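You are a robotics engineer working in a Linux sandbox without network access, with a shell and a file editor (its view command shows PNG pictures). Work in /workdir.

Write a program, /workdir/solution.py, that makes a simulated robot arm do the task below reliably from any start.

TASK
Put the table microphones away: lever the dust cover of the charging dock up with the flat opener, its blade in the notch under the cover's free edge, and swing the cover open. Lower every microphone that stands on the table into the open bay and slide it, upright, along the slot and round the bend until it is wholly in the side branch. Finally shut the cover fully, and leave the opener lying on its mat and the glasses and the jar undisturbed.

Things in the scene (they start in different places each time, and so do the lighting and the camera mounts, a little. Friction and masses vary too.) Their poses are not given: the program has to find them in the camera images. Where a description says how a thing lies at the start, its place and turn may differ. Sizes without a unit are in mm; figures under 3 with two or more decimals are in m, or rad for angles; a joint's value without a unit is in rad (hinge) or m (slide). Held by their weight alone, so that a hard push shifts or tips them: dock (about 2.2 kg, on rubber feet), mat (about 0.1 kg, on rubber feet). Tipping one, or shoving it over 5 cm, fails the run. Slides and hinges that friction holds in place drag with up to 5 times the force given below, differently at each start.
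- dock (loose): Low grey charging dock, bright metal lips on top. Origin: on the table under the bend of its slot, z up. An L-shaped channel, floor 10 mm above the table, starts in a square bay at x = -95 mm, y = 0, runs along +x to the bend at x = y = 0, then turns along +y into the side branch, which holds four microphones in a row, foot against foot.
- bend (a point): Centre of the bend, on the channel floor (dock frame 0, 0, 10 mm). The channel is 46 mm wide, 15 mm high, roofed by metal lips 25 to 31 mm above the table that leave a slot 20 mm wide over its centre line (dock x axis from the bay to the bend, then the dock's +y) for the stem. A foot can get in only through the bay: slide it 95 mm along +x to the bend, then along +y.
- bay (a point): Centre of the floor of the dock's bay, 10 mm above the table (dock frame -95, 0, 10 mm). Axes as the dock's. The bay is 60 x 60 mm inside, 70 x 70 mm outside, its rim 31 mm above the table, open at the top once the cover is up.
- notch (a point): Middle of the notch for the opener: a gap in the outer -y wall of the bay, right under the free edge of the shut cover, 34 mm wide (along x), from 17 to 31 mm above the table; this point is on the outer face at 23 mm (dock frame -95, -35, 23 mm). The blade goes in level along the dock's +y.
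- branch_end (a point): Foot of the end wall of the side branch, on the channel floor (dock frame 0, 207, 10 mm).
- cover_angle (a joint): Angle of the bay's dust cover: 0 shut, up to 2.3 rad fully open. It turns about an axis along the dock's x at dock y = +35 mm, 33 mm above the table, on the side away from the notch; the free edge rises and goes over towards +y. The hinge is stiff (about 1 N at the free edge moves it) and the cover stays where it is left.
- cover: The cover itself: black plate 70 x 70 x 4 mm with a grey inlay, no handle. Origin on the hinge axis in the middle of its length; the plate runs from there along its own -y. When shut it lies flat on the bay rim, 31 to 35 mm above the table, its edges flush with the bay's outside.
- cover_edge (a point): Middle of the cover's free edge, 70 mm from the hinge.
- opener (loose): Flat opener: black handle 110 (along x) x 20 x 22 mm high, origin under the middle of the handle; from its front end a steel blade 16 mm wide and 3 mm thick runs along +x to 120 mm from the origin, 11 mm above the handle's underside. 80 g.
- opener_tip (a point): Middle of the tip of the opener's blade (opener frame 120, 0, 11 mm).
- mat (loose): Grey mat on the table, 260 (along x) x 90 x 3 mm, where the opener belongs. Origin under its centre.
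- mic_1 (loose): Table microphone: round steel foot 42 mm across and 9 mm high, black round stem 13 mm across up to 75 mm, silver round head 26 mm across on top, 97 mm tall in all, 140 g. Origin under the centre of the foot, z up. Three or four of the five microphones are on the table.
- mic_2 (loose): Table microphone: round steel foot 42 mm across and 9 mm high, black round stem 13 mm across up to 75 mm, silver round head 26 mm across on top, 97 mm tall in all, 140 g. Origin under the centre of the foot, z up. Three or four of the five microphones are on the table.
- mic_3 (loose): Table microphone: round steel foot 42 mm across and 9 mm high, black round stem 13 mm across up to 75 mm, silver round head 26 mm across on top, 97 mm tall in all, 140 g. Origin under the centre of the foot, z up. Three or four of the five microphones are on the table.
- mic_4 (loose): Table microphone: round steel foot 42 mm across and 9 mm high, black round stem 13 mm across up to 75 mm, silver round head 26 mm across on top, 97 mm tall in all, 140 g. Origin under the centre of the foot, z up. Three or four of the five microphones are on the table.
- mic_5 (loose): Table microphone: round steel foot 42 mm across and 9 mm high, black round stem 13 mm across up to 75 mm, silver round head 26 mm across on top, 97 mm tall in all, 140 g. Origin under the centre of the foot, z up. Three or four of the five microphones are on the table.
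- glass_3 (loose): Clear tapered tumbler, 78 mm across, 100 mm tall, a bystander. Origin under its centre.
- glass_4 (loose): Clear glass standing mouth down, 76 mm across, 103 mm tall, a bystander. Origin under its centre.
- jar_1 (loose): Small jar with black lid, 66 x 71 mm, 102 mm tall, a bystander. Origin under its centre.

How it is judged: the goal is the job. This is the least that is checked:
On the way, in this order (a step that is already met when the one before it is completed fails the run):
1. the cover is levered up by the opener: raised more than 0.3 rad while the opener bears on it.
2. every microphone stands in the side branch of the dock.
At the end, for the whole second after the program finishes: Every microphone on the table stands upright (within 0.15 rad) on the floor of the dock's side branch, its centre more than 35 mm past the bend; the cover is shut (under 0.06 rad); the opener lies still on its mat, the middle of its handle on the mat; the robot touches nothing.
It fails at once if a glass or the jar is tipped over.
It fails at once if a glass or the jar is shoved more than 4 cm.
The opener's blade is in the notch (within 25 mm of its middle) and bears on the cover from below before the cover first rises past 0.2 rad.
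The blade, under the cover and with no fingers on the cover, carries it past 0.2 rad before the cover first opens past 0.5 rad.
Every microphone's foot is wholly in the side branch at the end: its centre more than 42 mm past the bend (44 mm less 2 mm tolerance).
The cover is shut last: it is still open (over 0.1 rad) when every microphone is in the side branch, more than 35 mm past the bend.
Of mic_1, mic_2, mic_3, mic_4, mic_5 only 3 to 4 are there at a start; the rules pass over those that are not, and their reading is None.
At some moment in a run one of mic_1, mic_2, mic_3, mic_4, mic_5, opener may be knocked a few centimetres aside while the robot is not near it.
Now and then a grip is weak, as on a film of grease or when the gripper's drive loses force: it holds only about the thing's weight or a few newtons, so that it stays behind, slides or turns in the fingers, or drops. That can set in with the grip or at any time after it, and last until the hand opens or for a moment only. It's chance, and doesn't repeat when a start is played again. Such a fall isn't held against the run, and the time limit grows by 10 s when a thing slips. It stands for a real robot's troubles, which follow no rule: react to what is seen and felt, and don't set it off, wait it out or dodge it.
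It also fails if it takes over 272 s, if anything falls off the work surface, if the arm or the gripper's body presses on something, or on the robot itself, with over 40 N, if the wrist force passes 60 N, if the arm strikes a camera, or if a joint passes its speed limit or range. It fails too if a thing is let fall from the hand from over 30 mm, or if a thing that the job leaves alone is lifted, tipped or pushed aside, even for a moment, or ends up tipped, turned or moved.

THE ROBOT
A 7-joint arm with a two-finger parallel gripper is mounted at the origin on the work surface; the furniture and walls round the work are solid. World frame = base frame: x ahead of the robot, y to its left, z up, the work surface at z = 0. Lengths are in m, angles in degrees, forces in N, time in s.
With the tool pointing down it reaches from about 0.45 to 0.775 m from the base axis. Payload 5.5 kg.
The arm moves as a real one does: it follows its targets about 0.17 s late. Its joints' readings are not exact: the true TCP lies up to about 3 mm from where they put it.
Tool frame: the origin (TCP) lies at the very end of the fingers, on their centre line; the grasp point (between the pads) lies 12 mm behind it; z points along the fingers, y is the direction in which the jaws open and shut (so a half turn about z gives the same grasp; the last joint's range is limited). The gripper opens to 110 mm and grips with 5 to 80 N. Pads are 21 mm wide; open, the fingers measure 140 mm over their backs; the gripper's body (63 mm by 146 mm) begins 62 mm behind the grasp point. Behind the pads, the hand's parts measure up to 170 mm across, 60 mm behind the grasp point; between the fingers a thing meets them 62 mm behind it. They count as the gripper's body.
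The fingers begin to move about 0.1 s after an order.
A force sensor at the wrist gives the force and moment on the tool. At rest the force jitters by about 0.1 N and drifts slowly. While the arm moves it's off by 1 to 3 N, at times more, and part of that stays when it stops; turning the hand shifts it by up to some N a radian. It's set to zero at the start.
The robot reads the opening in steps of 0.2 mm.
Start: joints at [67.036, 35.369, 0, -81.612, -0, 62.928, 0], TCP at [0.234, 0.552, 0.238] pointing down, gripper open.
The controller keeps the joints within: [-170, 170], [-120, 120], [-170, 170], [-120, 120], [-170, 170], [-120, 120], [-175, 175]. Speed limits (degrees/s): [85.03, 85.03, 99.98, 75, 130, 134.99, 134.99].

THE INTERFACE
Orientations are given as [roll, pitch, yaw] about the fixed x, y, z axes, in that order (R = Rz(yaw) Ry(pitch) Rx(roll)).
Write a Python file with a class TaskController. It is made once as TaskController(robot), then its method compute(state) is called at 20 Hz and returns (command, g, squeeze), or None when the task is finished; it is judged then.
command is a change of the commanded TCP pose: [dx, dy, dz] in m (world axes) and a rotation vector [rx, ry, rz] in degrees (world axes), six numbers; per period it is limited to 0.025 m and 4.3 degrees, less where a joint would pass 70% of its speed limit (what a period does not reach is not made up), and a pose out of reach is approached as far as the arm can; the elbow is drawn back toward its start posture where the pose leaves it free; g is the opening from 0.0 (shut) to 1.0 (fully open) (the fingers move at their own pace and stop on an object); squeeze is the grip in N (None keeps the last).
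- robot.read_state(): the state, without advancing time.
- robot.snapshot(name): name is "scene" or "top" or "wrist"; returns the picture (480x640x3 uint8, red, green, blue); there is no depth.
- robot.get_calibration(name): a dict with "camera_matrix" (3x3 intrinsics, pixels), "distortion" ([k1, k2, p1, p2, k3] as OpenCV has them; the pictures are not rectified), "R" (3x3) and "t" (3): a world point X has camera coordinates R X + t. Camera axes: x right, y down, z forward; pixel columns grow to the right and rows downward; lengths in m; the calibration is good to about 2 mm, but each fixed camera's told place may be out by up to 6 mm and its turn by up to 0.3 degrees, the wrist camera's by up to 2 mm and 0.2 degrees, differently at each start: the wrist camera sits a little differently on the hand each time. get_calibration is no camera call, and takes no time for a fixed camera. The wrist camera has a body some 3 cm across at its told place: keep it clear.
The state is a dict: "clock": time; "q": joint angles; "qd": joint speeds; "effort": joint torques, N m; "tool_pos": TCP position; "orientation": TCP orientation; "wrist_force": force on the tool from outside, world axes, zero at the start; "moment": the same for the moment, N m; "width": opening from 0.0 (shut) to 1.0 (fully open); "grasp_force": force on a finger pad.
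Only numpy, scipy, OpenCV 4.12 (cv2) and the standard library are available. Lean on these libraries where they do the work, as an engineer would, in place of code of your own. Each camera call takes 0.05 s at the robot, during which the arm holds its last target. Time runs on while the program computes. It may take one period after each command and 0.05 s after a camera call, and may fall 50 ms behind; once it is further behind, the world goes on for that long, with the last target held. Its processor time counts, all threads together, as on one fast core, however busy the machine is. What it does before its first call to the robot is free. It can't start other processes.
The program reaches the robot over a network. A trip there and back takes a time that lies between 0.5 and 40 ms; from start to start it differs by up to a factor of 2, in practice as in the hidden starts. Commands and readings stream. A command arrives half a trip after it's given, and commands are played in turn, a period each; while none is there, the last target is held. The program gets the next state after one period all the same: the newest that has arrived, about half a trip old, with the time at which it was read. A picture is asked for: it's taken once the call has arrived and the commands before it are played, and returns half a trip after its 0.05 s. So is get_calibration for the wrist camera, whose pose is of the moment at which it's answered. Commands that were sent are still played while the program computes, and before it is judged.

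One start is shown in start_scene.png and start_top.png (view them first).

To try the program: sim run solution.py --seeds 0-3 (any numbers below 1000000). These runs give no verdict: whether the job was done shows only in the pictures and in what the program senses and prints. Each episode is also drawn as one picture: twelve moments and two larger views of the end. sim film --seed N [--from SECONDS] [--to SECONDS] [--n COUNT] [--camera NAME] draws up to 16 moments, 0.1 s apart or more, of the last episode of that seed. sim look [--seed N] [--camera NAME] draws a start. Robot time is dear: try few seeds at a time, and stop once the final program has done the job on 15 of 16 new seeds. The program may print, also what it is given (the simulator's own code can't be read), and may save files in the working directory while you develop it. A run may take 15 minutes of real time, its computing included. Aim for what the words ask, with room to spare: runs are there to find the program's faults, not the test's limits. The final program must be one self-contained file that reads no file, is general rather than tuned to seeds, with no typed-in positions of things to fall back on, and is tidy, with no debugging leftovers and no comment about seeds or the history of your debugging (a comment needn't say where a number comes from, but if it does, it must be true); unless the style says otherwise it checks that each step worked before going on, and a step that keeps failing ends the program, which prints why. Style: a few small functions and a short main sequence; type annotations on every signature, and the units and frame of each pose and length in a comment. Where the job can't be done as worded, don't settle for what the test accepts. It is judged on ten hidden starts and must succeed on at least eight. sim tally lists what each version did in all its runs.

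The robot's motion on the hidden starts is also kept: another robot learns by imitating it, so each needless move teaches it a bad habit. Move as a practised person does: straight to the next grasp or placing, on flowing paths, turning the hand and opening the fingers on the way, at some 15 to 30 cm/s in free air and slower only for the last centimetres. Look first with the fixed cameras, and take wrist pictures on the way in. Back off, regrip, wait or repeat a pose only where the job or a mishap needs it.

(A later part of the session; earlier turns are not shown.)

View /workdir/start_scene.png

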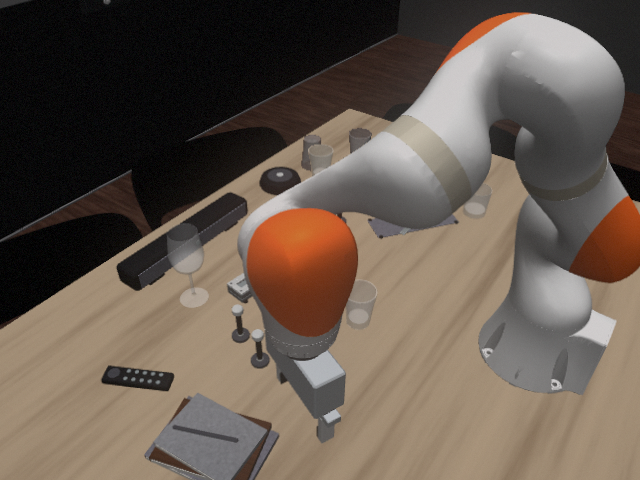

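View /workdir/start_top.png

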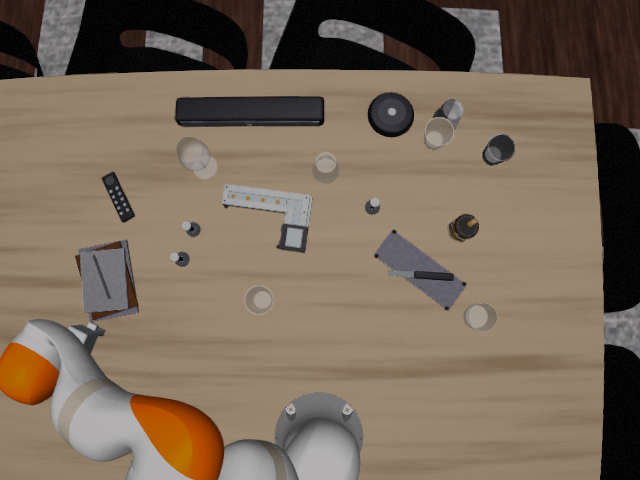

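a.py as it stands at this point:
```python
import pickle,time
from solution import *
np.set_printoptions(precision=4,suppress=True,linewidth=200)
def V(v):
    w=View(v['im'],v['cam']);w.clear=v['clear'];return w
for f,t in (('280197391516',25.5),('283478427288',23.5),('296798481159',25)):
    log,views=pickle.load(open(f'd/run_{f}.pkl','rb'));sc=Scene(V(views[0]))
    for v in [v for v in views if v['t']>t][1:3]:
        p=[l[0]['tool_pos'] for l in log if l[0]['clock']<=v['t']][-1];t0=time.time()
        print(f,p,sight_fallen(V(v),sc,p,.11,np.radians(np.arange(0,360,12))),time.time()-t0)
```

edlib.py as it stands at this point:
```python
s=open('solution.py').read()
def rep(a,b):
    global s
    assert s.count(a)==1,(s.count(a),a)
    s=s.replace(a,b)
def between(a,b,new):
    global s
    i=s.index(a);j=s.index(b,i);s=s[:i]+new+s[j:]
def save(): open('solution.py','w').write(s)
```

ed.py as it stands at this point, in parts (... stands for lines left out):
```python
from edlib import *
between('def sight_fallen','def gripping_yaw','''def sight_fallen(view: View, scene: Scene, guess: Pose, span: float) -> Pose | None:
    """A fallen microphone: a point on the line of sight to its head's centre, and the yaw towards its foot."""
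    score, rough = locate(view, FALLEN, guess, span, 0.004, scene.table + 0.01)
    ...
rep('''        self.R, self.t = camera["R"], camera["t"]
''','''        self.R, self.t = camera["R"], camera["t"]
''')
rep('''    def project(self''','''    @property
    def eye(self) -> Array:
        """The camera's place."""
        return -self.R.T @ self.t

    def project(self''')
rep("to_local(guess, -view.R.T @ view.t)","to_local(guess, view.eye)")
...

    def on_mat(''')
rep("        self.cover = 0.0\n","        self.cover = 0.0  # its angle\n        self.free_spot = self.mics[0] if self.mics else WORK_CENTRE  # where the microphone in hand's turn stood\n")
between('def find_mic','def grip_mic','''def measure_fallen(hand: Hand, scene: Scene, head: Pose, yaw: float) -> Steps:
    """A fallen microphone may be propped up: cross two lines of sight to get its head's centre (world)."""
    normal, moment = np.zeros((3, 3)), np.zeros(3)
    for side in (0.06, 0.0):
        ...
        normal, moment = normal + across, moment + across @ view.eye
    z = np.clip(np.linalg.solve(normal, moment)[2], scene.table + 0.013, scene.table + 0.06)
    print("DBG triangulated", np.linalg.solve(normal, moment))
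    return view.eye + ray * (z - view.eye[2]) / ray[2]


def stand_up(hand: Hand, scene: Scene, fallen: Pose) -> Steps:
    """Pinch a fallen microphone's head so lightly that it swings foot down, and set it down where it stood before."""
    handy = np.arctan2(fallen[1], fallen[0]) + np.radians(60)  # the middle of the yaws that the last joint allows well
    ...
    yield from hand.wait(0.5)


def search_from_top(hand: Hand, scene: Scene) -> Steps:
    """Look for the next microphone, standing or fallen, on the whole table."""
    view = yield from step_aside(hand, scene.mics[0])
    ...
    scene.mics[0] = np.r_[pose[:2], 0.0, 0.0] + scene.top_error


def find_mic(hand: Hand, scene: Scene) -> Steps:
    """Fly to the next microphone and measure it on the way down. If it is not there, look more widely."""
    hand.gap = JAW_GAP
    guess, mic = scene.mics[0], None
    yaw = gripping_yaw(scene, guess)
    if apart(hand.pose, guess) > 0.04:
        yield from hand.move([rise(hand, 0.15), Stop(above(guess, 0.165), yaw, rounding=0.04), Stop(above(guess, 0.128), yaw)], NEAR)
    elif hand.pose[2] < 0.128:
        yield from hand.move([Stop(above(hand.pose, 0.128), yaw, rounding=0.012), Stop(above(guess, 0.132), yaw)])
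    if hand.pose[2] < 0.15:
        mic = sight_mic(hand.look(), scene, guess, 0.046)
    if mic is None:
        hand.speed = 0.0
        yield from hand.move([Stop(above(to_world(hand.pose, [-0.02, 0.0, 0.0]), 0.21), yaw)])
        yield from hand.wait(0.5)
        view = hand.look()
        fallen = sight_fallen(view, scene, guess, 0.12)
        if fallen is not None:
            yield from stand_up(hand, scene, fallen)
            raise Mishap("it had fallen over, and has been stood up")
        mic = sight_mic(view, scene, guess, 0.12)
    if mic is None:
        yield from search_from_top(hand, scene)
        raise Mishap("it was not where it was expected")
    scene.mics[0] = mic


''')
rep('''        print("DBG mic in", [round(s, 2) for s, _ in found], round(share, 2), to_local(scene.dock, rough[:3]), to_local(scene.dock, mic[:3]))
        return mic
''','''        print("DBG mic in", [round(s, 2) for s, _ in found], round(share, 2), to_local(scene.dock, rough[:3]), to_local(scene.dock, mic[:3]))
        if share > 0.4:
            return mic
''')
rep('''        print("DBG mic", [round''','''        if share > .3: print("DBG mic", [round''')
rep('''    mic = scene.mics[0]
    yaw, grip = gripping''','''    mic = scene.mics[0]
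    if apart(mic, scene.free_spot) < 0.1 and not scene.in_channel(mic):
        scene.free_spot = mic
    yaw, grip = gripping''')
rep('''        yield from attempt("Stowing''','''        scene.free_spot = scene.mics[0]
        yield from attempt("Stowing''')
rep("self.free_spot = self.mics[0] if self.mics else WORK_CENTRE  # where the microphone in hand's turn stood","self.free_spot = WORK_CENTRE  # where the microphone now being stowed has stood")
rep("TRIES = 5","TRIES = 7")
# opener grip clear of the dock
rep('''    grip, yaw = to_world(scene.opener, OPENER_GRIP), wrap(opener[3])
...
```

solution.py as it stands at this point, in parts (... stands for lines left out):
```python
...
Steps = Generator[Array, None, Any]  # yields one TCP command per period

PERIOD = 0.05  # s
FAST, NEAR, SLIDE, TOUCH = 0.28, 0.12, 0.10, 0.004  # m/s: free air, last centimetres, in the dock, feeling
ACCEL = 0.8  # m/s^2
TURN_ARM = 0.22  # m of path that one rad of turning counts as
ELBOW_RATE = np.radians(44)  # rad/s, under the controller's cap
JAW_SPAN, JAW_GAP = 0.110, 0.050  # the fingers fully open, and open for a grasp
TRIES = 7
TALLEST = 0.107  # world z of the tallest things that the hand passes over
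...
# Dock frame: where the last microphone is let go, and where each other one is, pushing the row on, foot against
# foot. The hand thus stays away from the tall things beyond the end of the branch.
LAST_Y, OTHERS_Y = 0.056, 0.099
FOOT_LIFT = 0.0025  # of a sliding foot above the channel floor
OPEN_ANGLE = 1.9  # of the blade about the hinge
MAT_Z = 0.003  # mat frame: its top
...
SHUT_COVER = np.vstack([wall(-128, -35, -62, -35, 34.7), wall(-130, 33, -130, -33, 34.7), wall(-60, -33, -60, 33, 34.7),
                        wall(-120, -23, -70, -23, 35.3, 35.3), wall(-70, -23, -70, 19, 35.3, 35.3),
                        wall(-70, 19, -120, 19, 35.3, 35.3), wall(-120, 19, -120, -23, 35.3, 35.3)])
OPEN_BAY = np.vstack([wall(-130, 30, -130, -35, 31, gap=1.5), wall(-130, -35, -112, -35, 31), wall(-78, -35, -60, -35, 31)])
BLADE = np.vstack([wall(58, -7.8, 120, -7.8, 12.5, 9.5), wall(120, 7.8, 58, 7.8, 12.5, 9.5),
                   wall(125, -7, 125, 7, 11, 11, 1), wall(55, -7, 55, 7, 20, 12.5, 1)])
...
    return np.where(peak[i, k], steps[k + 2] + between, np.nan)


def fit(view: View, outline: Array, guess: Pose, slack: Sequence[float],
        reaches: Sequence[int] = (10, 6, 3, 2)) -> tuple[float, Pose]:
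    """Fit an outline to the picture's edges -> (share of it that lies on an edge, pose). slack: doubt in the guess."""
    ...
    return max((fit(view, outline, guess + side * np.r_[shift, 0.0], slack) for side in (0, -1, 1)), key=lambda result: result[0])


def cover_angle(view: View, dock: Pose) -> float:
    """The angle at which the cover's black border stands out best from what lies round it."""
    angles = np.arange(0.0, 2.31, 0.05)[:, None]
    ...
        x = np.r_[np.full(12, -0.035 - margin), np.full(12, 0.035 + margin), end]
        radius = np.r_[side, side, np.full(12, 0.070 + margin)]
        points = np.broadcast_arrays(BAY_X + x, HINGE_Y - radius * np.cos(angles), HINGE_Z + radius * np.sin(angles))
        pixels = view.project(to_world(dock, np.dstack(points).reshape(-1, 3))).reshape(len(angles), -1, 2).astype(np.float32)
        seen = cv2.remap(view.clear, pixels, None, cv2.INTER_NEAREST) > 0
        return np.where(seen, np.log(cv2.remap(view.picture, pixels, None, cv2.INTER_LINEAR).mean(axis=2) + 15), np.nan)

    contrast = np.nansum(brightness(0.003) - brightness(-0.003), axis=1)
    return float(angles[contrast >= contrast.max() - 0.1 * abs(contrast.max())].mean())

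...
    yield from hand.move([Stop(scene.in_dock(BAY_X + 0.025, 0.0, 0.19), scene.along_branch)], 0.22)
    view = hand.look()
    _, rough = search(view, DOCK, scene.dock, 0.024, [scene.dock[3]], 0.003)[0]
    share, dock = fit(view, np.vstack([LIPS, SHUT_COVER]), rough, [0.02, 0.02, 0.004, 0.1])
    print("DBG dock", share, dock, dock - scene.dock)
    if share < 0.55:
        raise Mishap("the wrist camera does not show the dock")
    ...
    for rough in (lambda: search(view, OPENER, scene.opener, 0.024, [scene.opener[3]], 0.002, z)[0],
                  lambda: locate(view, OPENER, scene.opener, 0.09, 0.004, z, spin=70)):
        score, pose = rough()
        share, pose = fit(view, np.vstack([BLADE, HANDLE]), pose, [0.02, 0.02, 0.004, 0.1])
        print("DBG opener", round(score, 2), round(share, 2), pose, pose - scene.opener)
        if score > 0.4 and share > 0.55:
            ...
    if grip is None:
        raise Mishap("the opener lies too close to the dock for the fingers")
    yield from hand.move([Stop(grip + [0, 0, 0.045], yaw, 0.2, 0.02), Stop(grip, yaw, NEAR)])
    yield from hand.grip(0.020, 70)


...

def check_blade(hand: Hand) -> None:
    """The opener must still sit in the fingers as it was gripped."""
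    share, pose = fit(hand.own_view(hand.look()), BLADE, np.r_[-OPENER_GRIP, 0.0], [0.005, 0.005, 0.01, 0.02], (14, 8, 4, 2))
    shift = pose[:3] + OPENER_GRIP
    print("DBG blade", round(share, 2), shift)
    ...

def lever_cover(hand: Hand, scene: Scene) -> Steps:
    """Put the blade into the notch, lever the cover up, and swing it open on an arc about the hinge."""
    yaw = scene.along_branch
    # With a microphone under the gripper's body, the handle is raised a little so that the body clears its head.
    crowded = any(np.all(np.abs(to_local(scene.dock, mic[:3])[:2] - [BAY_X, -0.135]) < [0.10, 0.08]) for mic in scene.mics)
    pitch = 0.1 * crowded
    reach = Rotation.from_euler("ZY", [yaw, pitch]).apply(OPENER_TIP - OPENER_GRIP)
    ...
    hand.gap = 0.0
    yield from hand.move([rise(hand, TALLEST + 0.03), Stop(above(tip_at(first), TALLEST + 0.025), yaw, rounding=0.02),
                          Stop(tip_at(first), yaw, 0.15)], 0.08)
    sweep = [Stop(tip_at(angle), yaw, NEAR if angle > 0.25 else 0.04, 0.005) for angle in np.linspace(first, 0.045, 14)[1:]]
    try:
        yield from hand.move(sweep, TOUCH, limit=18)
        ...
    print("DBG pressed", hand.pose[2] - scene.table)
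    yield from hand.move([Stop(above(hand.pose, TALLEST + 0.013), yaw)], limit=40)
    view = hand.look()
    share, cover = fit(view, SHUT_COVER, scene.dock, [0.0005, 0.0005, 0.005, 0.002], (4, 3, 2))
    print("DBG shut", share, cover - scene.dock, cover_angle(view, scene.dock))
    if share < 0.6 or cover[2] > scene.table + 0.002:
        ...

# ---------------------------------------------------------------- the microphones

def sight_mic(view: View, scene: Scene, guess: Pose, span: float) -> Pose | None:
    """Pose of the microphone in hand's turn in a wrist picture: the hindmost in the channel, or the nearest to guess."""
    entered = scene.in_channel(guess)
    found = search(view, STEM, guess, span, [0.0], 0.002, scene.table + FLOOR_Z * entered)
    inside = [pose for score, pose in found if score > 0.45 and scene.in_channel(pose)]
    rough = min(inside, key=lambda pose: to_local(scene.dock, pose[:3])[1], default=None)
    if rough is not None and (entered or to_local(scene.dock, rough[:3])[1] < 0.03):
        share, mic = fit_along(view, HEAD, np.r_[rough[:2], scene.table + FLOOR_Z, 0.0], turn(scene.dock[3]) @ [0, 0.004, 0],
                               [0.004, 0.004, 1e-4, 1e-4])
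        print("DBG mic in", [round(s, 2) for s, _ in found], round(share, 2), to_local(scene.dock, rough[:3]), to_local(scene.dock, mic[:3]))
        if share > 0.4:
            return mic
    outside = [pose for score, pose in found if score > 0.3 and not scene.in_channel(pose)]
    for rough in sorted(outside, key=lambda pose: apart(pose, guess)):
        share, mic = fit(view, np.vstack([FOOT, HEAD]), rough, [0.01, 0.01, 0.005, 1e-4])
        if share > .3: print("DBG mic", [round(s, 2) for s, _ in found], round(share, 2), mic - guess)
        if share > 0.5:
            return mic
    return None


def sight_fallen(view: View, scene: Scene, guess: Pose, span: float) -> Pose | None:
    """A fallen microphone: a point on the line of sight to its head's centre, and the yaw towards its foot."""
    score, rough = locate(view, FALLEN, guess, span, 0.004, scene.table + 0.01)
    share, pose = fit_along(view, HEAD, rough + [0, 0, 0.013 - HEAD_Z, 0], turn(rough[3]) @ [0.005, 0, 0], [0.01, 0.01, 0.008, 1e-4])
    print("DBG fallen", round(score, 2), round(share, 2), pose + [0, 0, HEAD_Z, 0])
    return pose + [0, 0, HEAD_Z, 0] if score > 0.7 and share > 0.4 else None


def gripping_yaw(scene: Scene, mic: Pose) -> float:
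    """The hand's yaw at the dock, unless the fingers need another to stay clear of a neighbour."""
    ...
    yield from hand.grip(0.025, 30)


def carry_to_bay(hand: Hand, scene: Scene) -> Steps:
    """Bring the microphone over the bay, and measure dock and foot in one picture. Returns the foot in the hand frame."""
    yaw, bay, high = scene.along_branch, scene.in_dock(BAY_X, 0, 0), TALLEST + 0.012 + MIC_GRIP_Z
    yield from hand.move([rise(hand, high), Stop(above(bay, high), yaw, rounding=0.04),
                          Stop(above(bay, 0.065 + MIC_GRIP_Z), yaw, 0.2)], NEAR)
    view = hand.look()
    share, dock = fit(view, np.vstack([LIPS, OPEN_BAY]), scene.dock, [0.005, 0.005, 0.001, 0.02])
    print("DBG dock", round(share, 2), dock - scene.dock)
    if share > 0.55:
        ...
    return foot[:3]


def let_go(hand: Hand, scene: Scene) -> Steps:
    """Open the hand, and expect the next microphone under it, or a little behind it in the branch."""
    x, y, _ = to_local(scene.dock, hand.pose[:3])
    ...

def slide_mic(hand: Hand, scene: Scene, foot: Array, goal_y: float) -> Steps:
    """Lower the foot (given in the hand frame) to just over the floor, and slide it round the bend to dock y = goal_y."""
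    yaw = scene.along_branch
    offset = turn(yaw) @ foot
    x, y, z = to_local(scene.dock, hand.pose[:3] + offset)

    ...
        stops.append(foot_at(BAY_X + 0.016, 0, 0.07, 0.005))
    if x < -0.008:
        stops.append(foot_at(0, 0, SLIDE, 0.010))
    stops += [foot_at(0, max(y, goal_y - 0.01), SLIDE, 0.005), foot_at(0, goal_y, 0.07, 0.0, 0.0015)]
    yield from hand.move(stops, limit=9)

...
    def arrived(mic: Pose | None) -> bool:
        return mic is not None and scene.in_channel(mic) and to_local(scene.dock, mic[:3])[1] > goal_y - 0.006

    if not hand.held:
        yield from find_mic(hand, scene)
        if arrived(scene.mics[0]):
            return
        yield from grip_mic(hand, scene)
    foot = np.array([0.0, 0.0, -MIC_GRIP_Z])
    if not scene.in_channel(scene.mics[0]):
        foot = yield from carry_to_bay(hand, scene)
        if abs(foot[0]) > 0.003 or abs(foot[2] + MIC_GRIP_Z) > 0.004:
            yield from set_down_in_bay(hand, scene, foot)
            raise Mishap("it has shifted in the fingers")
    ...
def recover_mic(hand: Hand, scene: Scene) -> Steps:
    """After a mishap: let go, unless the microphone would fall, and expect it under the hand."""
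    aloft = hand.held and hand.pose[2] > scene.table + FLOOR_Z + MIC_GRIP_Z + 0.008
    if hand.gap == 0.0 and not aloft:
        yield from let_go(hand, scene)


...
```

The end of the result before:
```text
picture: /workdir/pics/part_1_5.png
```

View /workdir/pics/part_1_5.png

View /workdir/pics/film_26_5.png

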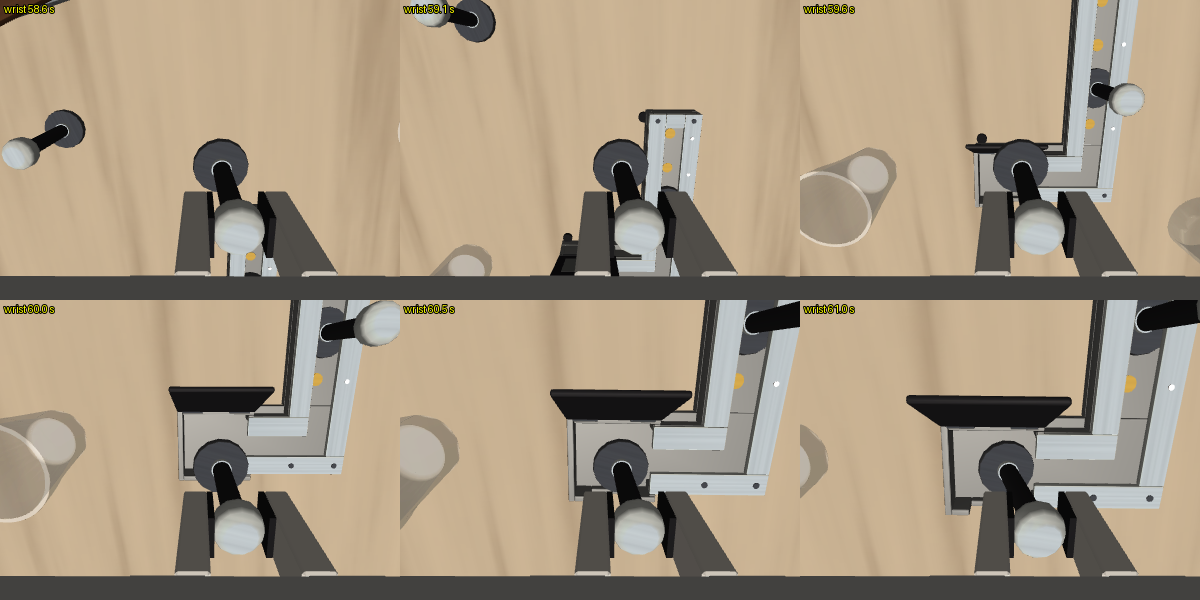

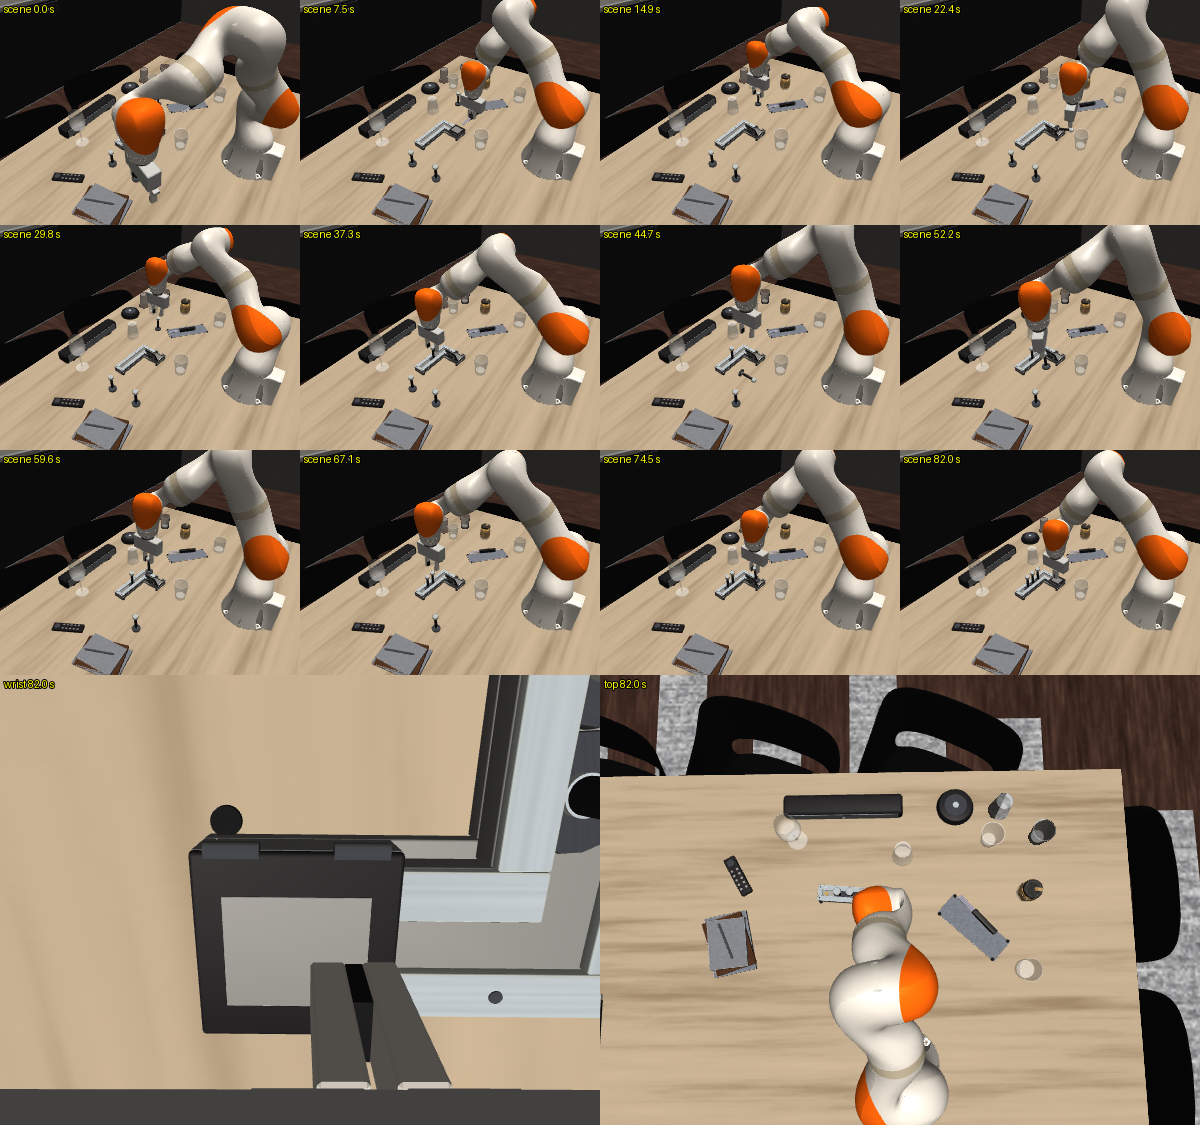

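```bash
cd /workdir; cat > a.py <<'E'
import pickle,time,glob
from solution import *
np.set_printoptions(precision=1,suppress=True,linewidth=200)
def V(v):
    w=View(v['im'],v['cam']);w.clear=v['clear'];return w
L2=np.vstack([wall(-58, -28, 28, -28, 31), wall(28, -28, 28, 210, 31), wall(-28, 210, -28, 30, 31,31),
                  wall(-10, 10, -10, 200, 31,31), wall(10, 200, 10, -10, 31,31), wall(-58, 10, -10, 10, 31,31),
                  wall(10, -10, -58, -10, 31,31), wall(-30, 28, -58, 28, 31,31)])
B2=np.vstack([wall(-130, 30, -130, -35, 31, gap=2),wall(-125, -28, -125, 28, 31,31, gap=2), wall(-130, -35, -112, -35, 31)])
rng=np.random.default_rng(0)
import io,contextlib
for f in sorted(glob.glob('d/run_*')):
    log,views=pickle.load(open(f,'rb'))
    with contextlib.redirect_stdout(io.StringIO()): sc=Scene(V(views[0]))
    v=V(views[1]);r=search(v,DOCK,sc.dock,.024,[sc.dock[3]],.003)[0][1];s,d=fit(v,np.vstack([LIPS,SHUT_COVER]),r,[.02,.02,.004,.1]);s2,d2=fit(v,np.vstack([L2,SHUT_COVER]),r,[.02,.02,.004,.1])
    print(f,round(s,2),round(s2,2),(d2-d)*1e3)
    for w in views:
        l=[l for l in log if l[0]['clock']<=w['t']][-1]
        if 'carry_to_bay' in l[3] or ('stow_mic/move'==l[3] and l[1][2]>.13):
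            v=V(w);out=[]
            for O,multi in((np.vstack([LIPS,OPEN_BAY]),0),(np.vstack([L2,B2]),0),(np.vstack([L2,B2]),1),(np.vstack([LIPS,B2]),1)):
                R=[]
                for k in range(8):
                    g=d+rng.uniform(-1,1,4)*[.002,.002,.002,.003]
                    sh,p=fit_along(v,O,g,np.array([0,0,.003]),[.005,.005,.003,.02]) if multi else fit(v,O,g,[.005,.005,.003,.02]);R.append(np.r_[sh*10,(p-d)*1e3])
                R=np.array(R);m=R[R[:,0].argmax()];out.append('%s bad %d'%(m,(abs(R-m)[:,1:3].max(1)>.5).sum()))
            print('  ',*out,'cover %.2f'%cover_angle(v,d))
E
python3 a.py
```

```text
d/run_116477784131.pkl 0.98 0.98 [ 0.1 -0.3 -0.1 -2.6]
   [ 9.7  0.1 -0.1  2.   0.3] bad 0 [ 9.9  0.  -0.3  2.2 -1.4] bad 0 [ 9.9  0.  -0.3  2.2 -1.4] bad 0 [ 9.9 -0.1 -0.   2.3  0.3] bad 0 cover 1.95
   [ 9.2 -0.2  0.5  2.   0.5] bad 0 [ 9.  -0.2  0.4  2.2 -2. ] bad 0 [ 9.1 -0.2  0.4  2.1 -2.2] bad 0 [ 9.4 -0.3  0.5  2.2  0.2] bad 0 cover 1.95
   [ 9.2 -0.   0.1  0.7  0.4] bad 0 [ 9.3 -0.1 -0.   0.8 -2.2] bad 0 [ 9.3 -0.1 -0.   0.8 -1.9] bad 0 [ 9.5 -0.2  0.2  0.9  0.4] bad 0 cover 1.95
d/run_141608696887.pkl 0.96 0.97 [ 0.  -0.2 -0.  -3.4]
   [ 9.7 -1.3  2.1  1.  -1.1] bad 5 [ 9.7 -0.1  1.3 -1.3 -1.3] bad 6 [ 9.7 -0.1  1.3 -1.3 -1.3] bad 4 [10.  -1.4  2.2  1.2 -1.2] bad 0 cover 1.95
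   [ 9.1 -1.3  1.9 -0.4 -1.4] bad 4 [ 9.2 -1.3  1.7 -0.2 -5.2] bad 0 [ 9.2 -1.3  1.8 -0.2 -5.1] bad 0 [ 9.3 -1.4  2.  -0.2 -1.5] bad 0 cover 1.95
   [ 9.1 -1.3  1.8 -0.5 -1.3] bad 3 [ 9.4 -1.3  1.5 -0.2 -5.1] bad 0 [ 9.4 -1.4  1.6 -0.2 -5. ] bad 0 [ 9.4 -1.4  1.8 -0.3 -1.4] bad 1 cover 1.95
d/run_148440693244.pkl 0.94 0.96 [ 0.  -0.1  0.  -1. ]
   [ 9.7 -0.5  1.5  0.4  0.6] bad 1 [10.  -0.5  1.5  0.6 -1. ] bad 0 [10.  -0.5  1.5  0.6 -1. ] bad 0 [10.  -0.6  1.6  0.6  0.6] bad 0 cover 1.93
   [ 9.  -0.5  1.2  0.3  0.6] bad 2 [ 9.3 -0.6  1.2  0.5 -1.9] bad 0 [ 9.4 -0.6  1.2  0.6 -1.7] bad 0 [ 9.3 -0.6  1.3  0.6  0.5] bad 0 cover 1.93
   [ 9.1 -0.5  1.1  0.3  0.4] bad 0 [ 9.5 -0.6  1.1  0.6 -1.7] bad 0 [ 9.5 -0.6  1.1  0.6 -1.7] bad 0 [ 9.4 -0.6  1.2  0.6  0.3] bad 0 cover 1.93
   [ 9.1 -0.5  1.2  0.3  0.5] bad 1 [ 9.4 -0.6  1.1  0.5 -1.7] bad 0 [ 9.4 -0.6  1.1  0.6 -1.7] bad 0 [ 9.4 -0.6  1.2  0.5  0.2] bad 0 cover 1.93
d/run_280197391516.pkl 0.98 0.97 [ 0.  -0.1  0.  -0.9]
d/run_283478427288.pkl 0.97 0.96 [ 0.  -0.2 -0.  -1.3]
d/run_296798481159.pkl 0.97 0.95 [ 0.  -0.1  0.  -0.5]
d/run_662453294918.pkl 0.97 0.98 [ 0.  -0.2 -0.  -1.9]
   [9.7 0.2 0.4 0.7 0.6] bad 0 [10.   0.1  0.3  0.8 -1.7] bad 0 [10.   0.1  0.3  0.8 -1.7] bad 0 [9.9 0.1 0.5 0.9 0.4] bad 0 cover 2.15
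   [9.1 0.  0.3 0.6 0.4] bad 0 [ 9.5 -0.1  0.2  0.8 -1.6] bad 0 [ 9.5 -0.1  0.1  0.7 -1.8] bad 0 [ 9.4 -0.1  0.4  0.8  0.3] bad 0 cover 2.15
   [8.7 2.1 4.1 0.7 9.2] bad 0 [8.9 2.1 4.1 0.9 6.8] bad 0 [9.  2.1 4.1 1.  6.9] bad 0 [9.1 2.1 4.2 0.8 8.8] bad 0 cover 2.20
d/run_697520963457.pkl 0.98 0.96 [ 0.  -0.2 -0.  -1.3]
   [ 9.7 -1.1  2.4  1.  -0.5] bad 4 [10.  -1.1  2.3  1.2 -1.8] bad 0 [10.  -1.1  2.3  1.2 -1.8] bad 0 [10.  -1.2  2.4  1.2 -0.6] bad 0 cover 1.90
```

```bash
cd /workdir; cat > ed.py <<'E'
from edlib import *
rep('''OPEN_BAY = np.vstack([wall(-130, 30, -130, -35, 31, gap=1.5), wall(-130, -35, -112, -35, 31), wall(-78, -35, -60, -35, 31)])''',
'''OPEN_BAY = np.vstack([wall(-130, 30, -130, -35, 31, gap=2), wall(-125, -28, -125, 28, 31, 31, 2), wall(-130, -35, -112, -35, 31)])''')
between('def fit(view','def cover_angle','''def fit_from(view: View, outline: Array, guess: Pose, doubt: Sequence[float]) -> tuple[float, Pose]:
    """Draw an outline to the picture's edges -> (share of it that then lies on an edge, pose). doubt: in the guess."""
    facing = ((to_local(guess, view.eye)[:2] - outline[:, :2]) * outline[:, 4:]).sum(axis=1) > 0
    points = np.c_[outline[:, :2], np.where(facing, outline[:, 3], outline[:, 2])]
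    tangents = np.c_[-outline[:, 5], outline[:, 4], np.zeros(len(outline))] @ turn(guess[3]).T
    points, tangents = (rows[np.isfinite(points[:, 2])] for rows in (points, tangents))
    pose, prior = guess.copy(), np.asarray(doubt) ** -2.0
    for reach in (9, 5, 3, 2):
        world = to_world(pose, points)
        pixels, slopes = view.project(world)
        normals = np.einsum("nij,nj->ni", slopes, tangents) @ [[0, 1], [-1, 0]]
        normals /= np.linalg.norm(normals, axis=1, keepdims=True)
        seen, offsets = view.shows(pixels), edge_offsets(view, pixels, normals, reach)
        found = seen & np.isfinite(offsets)
        by_shift = np.einsum("ni,nij->nj", normals, slopes)
        by_turn = (by_shift * np.cross([0, 0, 1], world - pose[:3])).sum(axis=1)
        jacobian, offsets, change = np.c_[by_shift, by_turn][found], offsets[found], np.zeros(4)
        for scale in reach / np.array([1, 2, 4, 4]):
            weighted = jacobian.T / (1 + ((offsets - jacobian @ change) / scale) ** 2) ** 2
            change = np.linalg.solve(weighted @ jacobian + np.diag(prior), weighted @ offsets + prior * (guess - pose))
        pose += change
    return (np.abs(offsets - jacobian @ change) < 1).sum() / max(seen.sum(), 30), pose


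def fit(view: View, outline: Array, guess: Pose, doubt: Sequence[float], spread: Sequence[float] = (0, 0, 0)) -> tuple[float, Pose]:
    """The best of the fits from guess and from starts spread to either side of it along its own x, y and z."""
    shifts = [np.zeros(3)] + [side * shift for shift in np.diag(spread) if shift.any() for side in (-1, 1)]
    fits = [fit_from(view, outline, np.r_[to_world(guess, shift), guess[3]], doubt) for shift in shifts]
    return max(fits, key=lambda result: result[0])


''')
between('    def project(self','    def plan(','''    def project(self, points: Array) -> tuple[Array, Array]:
        """World points -> their pixels, and each pixel's derivative (2 x 3) by its point."""
        pixels, jacobian = cv2.projectPoints(points, cv2.Rodrigues(self.R)[0], self.t, *self.lens)
        return pixels[:, 0].astype(np.float32), jacobian[:, 3:6].reshape(-1, 2, 3) @ self.R

    def hide(self, points: Array) -> None:
        """Ignore whatever lies behind the convex hull of these world points."""
        cv2.fillConvexPoly(self.clear, cv2.convexHull(self.project(points)[0].round().astype(np.int32)), 0)

    def shows(self, pixels: Array) -> Array:
        """Which of these pixels are in the picture and not hidden."""
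        return cv2.remap(self.clear, pixels[None], None, cv2.INTER_NEAREST)[0] > 0

''')
between("        pixels = view.project(to_world(dock, np.dstack","    contrast =",'''        pixels, _ = view.project(to_world(dock, np.dstack(points).reshape(-1, 3)))
        level = np.log(cv2.remap(view.picture, pixels[None], None, cv2.INTER_LINEAR)[0].mean(axis=1) + 15)
        return np.where(view.shows(pixels), level, np.nan).reshape(len(angles), -1)

''')
rep("rough, [0.02, 0.02, 0.004, 0.1])\n    print(\"DBG dock","rough, [0.02, 0.02, 0.004, 0.1], [0.002, 0.002, 0])\n    print(\"DBG dock")
rep("[0.005, 0.005, 0.01, 0.02], (14, 8, 4, 2))","[0.005, 0.005, 0.01, 0.02], [0.002, 0.002, 0])")
rep("pose, [0.02, 0.02, 0.004, 0.1])","pose, [0.02, 0.02, 0.004, 0.1], [0.003, 0, 0])")
rep("[0.0005, 0.0005, 0.005, 0.002], (4, 3, 2))","[0.001, 0.001, 0.005, 0.005])")
rep("FOOT_LIFT = 0.0025","FOOT_LIFT = 0.003")
rep("0.10, 0.004  # m/s","0.10, 0.005  # m/s")
rep("np.linspace(first, 0.045, 14)","np.linspace(first, 0.055, 14)")
rep("        self.free_spot = WORK_CENTRE  # where the microphone now being stowed has stood\n","")
rep("        scene.free_spot = scene.mics[0]\n","")
between('def sight_mic','def gripping_yaw','''def sight_mic(view: View, scene: Scene, guess: Pose, span: float) -> Pose | None:
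    """The next microphone, standing, in a wrist picture: the hindmost in the channel, or else the nearest to guess."""
    entered = scene.in_channel(guess)
    z = scene.table + FLOOR_Z * entered
    found = [pose for model in (STEM, MIC) for score, pose in search(view, model, guess, span, [0.0], 0.002, z)[:4] if score > 0.4]
    inside = sorted((to_local(scene.dock, pose[:3])[1], *pose[:2]) for pose in found if scene.in_channel(pose))
    for progress, x, y in inside:
        rough = np.array([x, y, scene.table + FLOOR_Z, scene.dock[3]])
        share, mic = fit(view, HEAD, rough, [0.004, 0.004, 1e-4, 1e-4], [0, 0.004, 0])
        print("DBG mic in", round(share, 2), to_local(scene.dock, mic[:3]))
        if share > 0.4 and (entered or progress < 0.03):
            return mic
    for rough in sorted((pose for pose in found if not scene.in_channel(pose)), key=lambda pose: apart(pose, guess)):
        share, mic = fit(view, np.vstack([FOOT, HEAD]), rough, [0.01, 0.01, 0.005, 1e-4])
        if share > .3: print("DBG mic", round(share, 2), mic - guess)
        if share > 0.5:
            return mic
    return None


def sight_fallen(view: View, scene: Scene, guess: Pose, span: float) -> Pose | None:
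    """A fallen microphone: a point on the line of sight to its head's centre, and the yaw towards its foot."""
    score, rough = locate(view, FALLEN, guess, span, 0.004, scene.table + 0.01)
    share, pose = fit(view, HEAD, rough + [0, 0, 0.013 - HEAD_Z, 0], [0.01, 0.01, 0.008, 1e-4], [0.005, 0, 0])
    print("DBG fallen", round(score, 2), round(share, 2), pose + [0, 0, HEAD_Z, 0])
    return pose + [0, 0, HEAD_Z, 0] if score > 0.7 and share > 0.4 else None


''')
between('def stand_up','def search_from_top','''def shift_fallen(hand: Hand, scene: Scene, head: Pose, yaw: float) -> Steps:
    """Take a fallen microphone whose head is out of reach by its stem, and lay it in the open, before the notch."""
    levels = (head[2] - 0.004, scene.table + RIM_Z + 0.005)
    grips = [above(to_world(head, [along, 0, 0]), z) for z in levels for along in (0.05, 0.035, 0.06)]
    grip = next((grip for grip in grips if scene.fingers_fit(grip, yaw, 0.028)), grips[3])
    hand.gap = 0.028
    yield from reach_down(hand, grip, yaw)
    yield from hand.grip(0.013, 20)
    spot, yaw = scene.in_dock(BAY_X - 0.02, -0.115, 0.028), scene.along_branch
    yield from hand.move([rise(hand, 0.15), Stop(above(spot, 0.15), yaw, rounding=0.03), Stop(spot + [0, 0, 0.03], yaw), Stop(spot, yaw, 0.05)])
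    yield from let_go(hand, scene)
    yield from hand.move([rise(hand, 0.2)])


def reach_down(hand: Hand, grip: Array, yaw: float) -> Steps:
    """Come down warily to a fallen microphone (grip: the TCP, world)."""
    yield from hand.move([Stop(above(grip, 0.115), yaw, NEAR, 0.01), Stop(grip + [0, 0, 0.03], yaw, NEAR), Stop(grip, yaw, 0.05)], limit=8)


def pick_fallen(hand: Hand, scene: Scene, head: Pose) -> Steps:
    """Pinch a fallen microphone's round head so lightly that it swings foot down as it is lifted."""
    handy = np.arctan2(head[1], head[0]) + np.radians(60)  # the middle of the yaws that suit the last joint
    yaw = handy + wrap(2 * (head[3] - handy)) / 2
    head = yield from measure_fallen(hand, scene, head, yaw)
    grip = head[:3] - [0, 0, 0.009]
    if not scene.fingers_fit(grip, yaw, 0.038):
        yield from shift_fallen(hand, scene, head, yaw)
        raise Mishap("it had fallen against the dock, and has been laid in the open")
    hand.gap = 0.038
    yield from reach_down(hand, grip, yaw)
    yield from hand.grip(0.025, 5)
    scene.mics[0] = scene.mics[0] * 0
    yield from hand.move([Stop(above(grip, 0.15), yaw, 0.15)], 0.15)
    hand.squeeze = MIC_SQUEEZE


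''')
rep("    return view.eye + ray * (z - view.eye[2]) / ray[2]","    return np.r_[view.eye + ray * (z - view.eye[2]) / ray[2], head[3]]")
rep('''to get its head's centre (world).''','''to get the true pose of its head.''')
between('def find_mic','def carry_to_bay','''def find_mic(hand: Hand, scene: Scene) -> Steps:
    """Fly to the next microphone and measure it on the way down, or else look round. Returns its pose, and if it stands."""
    hand.gap = JAW_GAP
    guess, mic = scene.mics[0], None
    yaw = gripping_yaw(scene, guess)
    if apart(hand.pose, guess) > 0.04:
        yield from hand.move([rise(hand, 0.15), Stop(above(guess, 0.165), yaw, rounding=0.04), Stop(above(guess, 0.128), yaw)], NEAR)
    elif hand.pose[2] < 0.12:
        yield from hand.move([Stop(above(hand.pose, 0.13), hand.pose[3])])
    if hand.pose[2] < 0.17:
        mic = sight_mic(hand.look(), scene, guess, 0.046)
    if mic is None:
        hand.speed = 0.0
        yield from hand.move([Stop(above(hand.pose, 0.21), yaw)])
        yield from hand.wait(0.5)
        view = hand.look()
        fallen = sight_fallen(view, scene, guess, 0.12)
        if fallen is not None:
            return fallen, False
        mic = sight_mic(view, scene, guess, 0.12)
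    if mic is None:
        yield from search_from_top(hand, scene)
        raise Mishap("it was not where it was expected")
    return mic, True


def pick_standing(hand: Hand, scene: Scene, mic: Pose) -> Steps:
    """Take a standing microphone by its head."""
    yaw, grip = gripping_yaw(scene, mic), mic[:3] + [0, 0, MIC_GRIP_Z]
    over = max(0.028, min(hand.pose[2] - grip[2], 0.02 + 1.5 * apart(hand.pose, mic)))
    yield from hand.move([Stop(grip + [0, 0, over], yaw, 0.18, 0.012), Stop(grip, yaw, NEAR)])
    yield from hand.grip(0.025, MIC_SQUEEZE)


''')
rep("JAW_SPAN, JAW_GAP","MIC_SQUEEZE, OPENER_SQUEEZE = 30.0, 70.0  # N\nJAW_SPAN, JAW_GAP")
rep("hand.grip(0.020, 70)","hand.grip(0.020, OPENER_SQUEEZE)")
between('    share, dock = fit(view, np.vstack([LIPS, OPEN_BAY])','def let_go','''    share, dock = fit(view, np.vstack([LIPS, OPEN_BAY]), scene.dock, [0.005, 0.005, 0.003, 0.02], [0.0025, 0.0025, 0.0025])
    print("DBG dock", round(share, 2), dock - scene.dock)
    if share > 0.7:  # the height is kept: during this descent it shows mainly the error in the picture's time
        scene.dock = np.r_[dock[:2], scene.table, dock[3]]
    scene.cover = cover_angle(view, scene.dock)
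    share, foot = fit(hand.own_view(view), FOOT, np.array([0, 0, -MIC_GRIP_Z, 0]), [0.005, 0.005, 0.004, 1e-4], [0.007, 0, 0])
    print("DBG foot", round(share, 2), foot[:3], scene.cover)
    if share < 0.4:
        hand.squeeze = 5.0  # lets it swing upright
        raise Mishap("its foot does not hang under the hand")
    return foot[:3]


''')
between('    if not hand.held:\n        yield from find_mic','        foot = yield from carry','''    if not hand.held:
        mic, stands = yield from find_mic(hand, scene)
        if stands and arrived(mic):
            return
        scene.mics[0] = mic
        yield from (pick_standing if stands else pick_fallen)(hand, scene, mic)
    foot = np.array([0.0, 0.0, -MIC_GRIP_Z])
    if hand.pose[2] > TALLEST or not scene.in_channel(hand.pose):
''')
rep("    scene.mics[0] = scene.mics[0] * 0\n","")
rep('''    yaw = scene.along_branch
    offset = turn(yaw) @ foot
''','''    yaw, hand.squeeze = scene.along_branch, MIC_SQUEEZE
    offset = turn(yaw) @ foot
''')
rep('''    if hand.gap == 0.0 and not aloft:
''','''    if aloft:
        yield from hand.move([rise(hand, 0.15)])
    elif hand.gap == 0.0:
''')
rep("goal_y, 0.07, 0.0, 0.0015)","goal_y, 0.07, 0.0, 0.002)")
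save()
E
python3 ed.py
cat > tail.py <<'E'

# ---- development recorder
import pickle, time as _t
np.set_printoptions(precision=4, suppress=True, linewidth=200)
_Base = TaskController
_F=[]; _T=[0]
def _out(x):
    if not _F:
        name=f'/workdir/d/rec_{_t.time_ns()%10**12}.pkl'; print(name); _F.append(open(name,'wb'))
    pickle.dump(x,_F[0]); _F[0].flush()
_vi = View.__init__
_P=[]
def _init(self, picture, camera):
    _vi(self, picture, camera); _P.append(dict(t=_T[0], im=picture, cam=camera, clear=self.clear))
View.__init__ = _init
def _where(g):
    out=[]
    while g is not None and getattr(g,'gi_frame',None) is not None:
        out.append(g.gi_code.co_name); g=g.gi_yieldfrom
    return '/'.join(out[1:])
class TaskController(_Base):
    def compute(self, state):
        _T[0]=state['clock']; w=_where(self.steps); _out([state, self.hand.pose.copy(), self.hand.gap, w])
        try: out = super().compute(state)
        except Exception:
            import traceback; print(traceback.format_exc()); out=None
        while _P: _out(_P.pop(0))
        if out is not None and 'inject' in globals(): out = inject(self, state, out, w)
        return out
E
cat > ld.py <<'E'
import pickle
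def load(f):
    h=open(f,'rb')
    if 'run_' in f: return pickle.load(h)
    L,V=[],[]
    try:
        while 1:
            x=pickle.load(h);(V if isinstance(x,dict) else L).append(x)
    except Exception: return L,V
E
sed -i "s/^log,views=.*/from ld import load;log,views=load(sys.argv[1])/" show.py tr.py
cat > a.py <<'E'
import pickle,time,glob
from solution import *
np.set_printoptions(precision=1,suppress=True,linewidth=200)
def V(v):
    w=View(v['im'],v['cam']);w.clear=v['clear'];return w
rng=np.random.default_rng(0)
import io,contextlib
for f in sorted(glob.glob('d/run_*')):
    log,views=pickle.load(open(f,'rb'))
    with contextlib.redirect_stdout(io.StringIO()): sc=Scene(V(views[0]))
    v=V(views[1]);r=search(v,DOCK,sc.dock,.024,[sc.dock[3]],.003)[0][1];t=time.time();s,d=fit(v,np.vstack([LIPS,SHUT_COVER]),r,[.02,.02,.004,.1],[.002,.002,0]);print(f,s,time.time()-t)
    for w in views:
        l=[l for l in log if l[0]['clock']<=w['t']][-1]
        if 'carry_to_bay' in l[3] or ('stow_mic/move'==l[3] and l[1][2]>.13):
            v=V(w);R=[];t=time.time()
            for k in range(20):
                g=d+rng.uniform(-1,1,4)*[.002,.002,.002,.003]
                sh,p=fit(v,np.vstack([LIPS,OPEN_BAY]),g,[.005,.005,.003,.02],[.0025]*3);R.append(np.r_[sh*10,(p-d)*1e3])
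            R=np.array(R);m=R[R[:,0].argmax()];print('%s bad %d'%(m,(abs(R-m)[:,1:3].max(1)>.5).sum()),(time.time()-t)/20)
E
python3 a.py
```

```text
d/run_116477784131.pkl 0.9845559845559846 0.025632381439208984
[ 9.9 -0.1 -0.1  2.3  0.2] bad 0 0.03363780975341797
[ 9.4 -0.3  0.6  2.3  0.4] bad 0 0.035863852500915526
[ 9.6 -0.2  0.2  0.9  0.5] bad 0 0.03245254755020142
d/run_141608696887.pkl 0.9666666666666667 0.025801897048950195
[10.  -1.4  2.2  1.2 -1.1] bad 0 0.03177298307418823
[ 9.3 -1.4  2.  -0.1 -1.4] bad 0 0.03327199220657349
[ 9.4 -1.4  1.8 -0.3 -1.5] bad 0 0.032060301303863524
d/run_148440693244.pkl 0.937007874015748 0.025506973266601562
[10.  -0.6  1.6  0.6  0.6] bad 0 0.031097888946533203
[ 9.3 -0.6  1.3  0.5  0.3] bad 0 0.0320934534072876
[ 9.5 -0.6  1.2  0.6  0.4] bad 0 0.03199115991592407
[ 9.4 -0.6  1.3  0.5  0.2] bad 0 0.031621682643890384
d/run_280197391516.pkl 0.9781021897810219 0.025072336196899414
d/run_283478427288.pkl 0.97265625 0.02593517303466797
d/run_296798481159.pkl 0.9706959706959707 0.025963783264160156
d/run_662453294918.pkl 0.9675090252707581 0.025566816329956055
[9.9 0.1 0.4 0.9 0.3] bad 0 0.03192540407180786
[ 9.4 -0.1  0.3  0.7  0.2] bad 0 0.031975972652435306
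[9.1 2.  4.2 0.9 9. ] bad 0 0.03132903575897217
d/run_697520963457.pkl 0.9765625 0.027247905731201172
[10.  -1.2  2.4  1.1 -0.6] bad 0 0.03693712949752807
```

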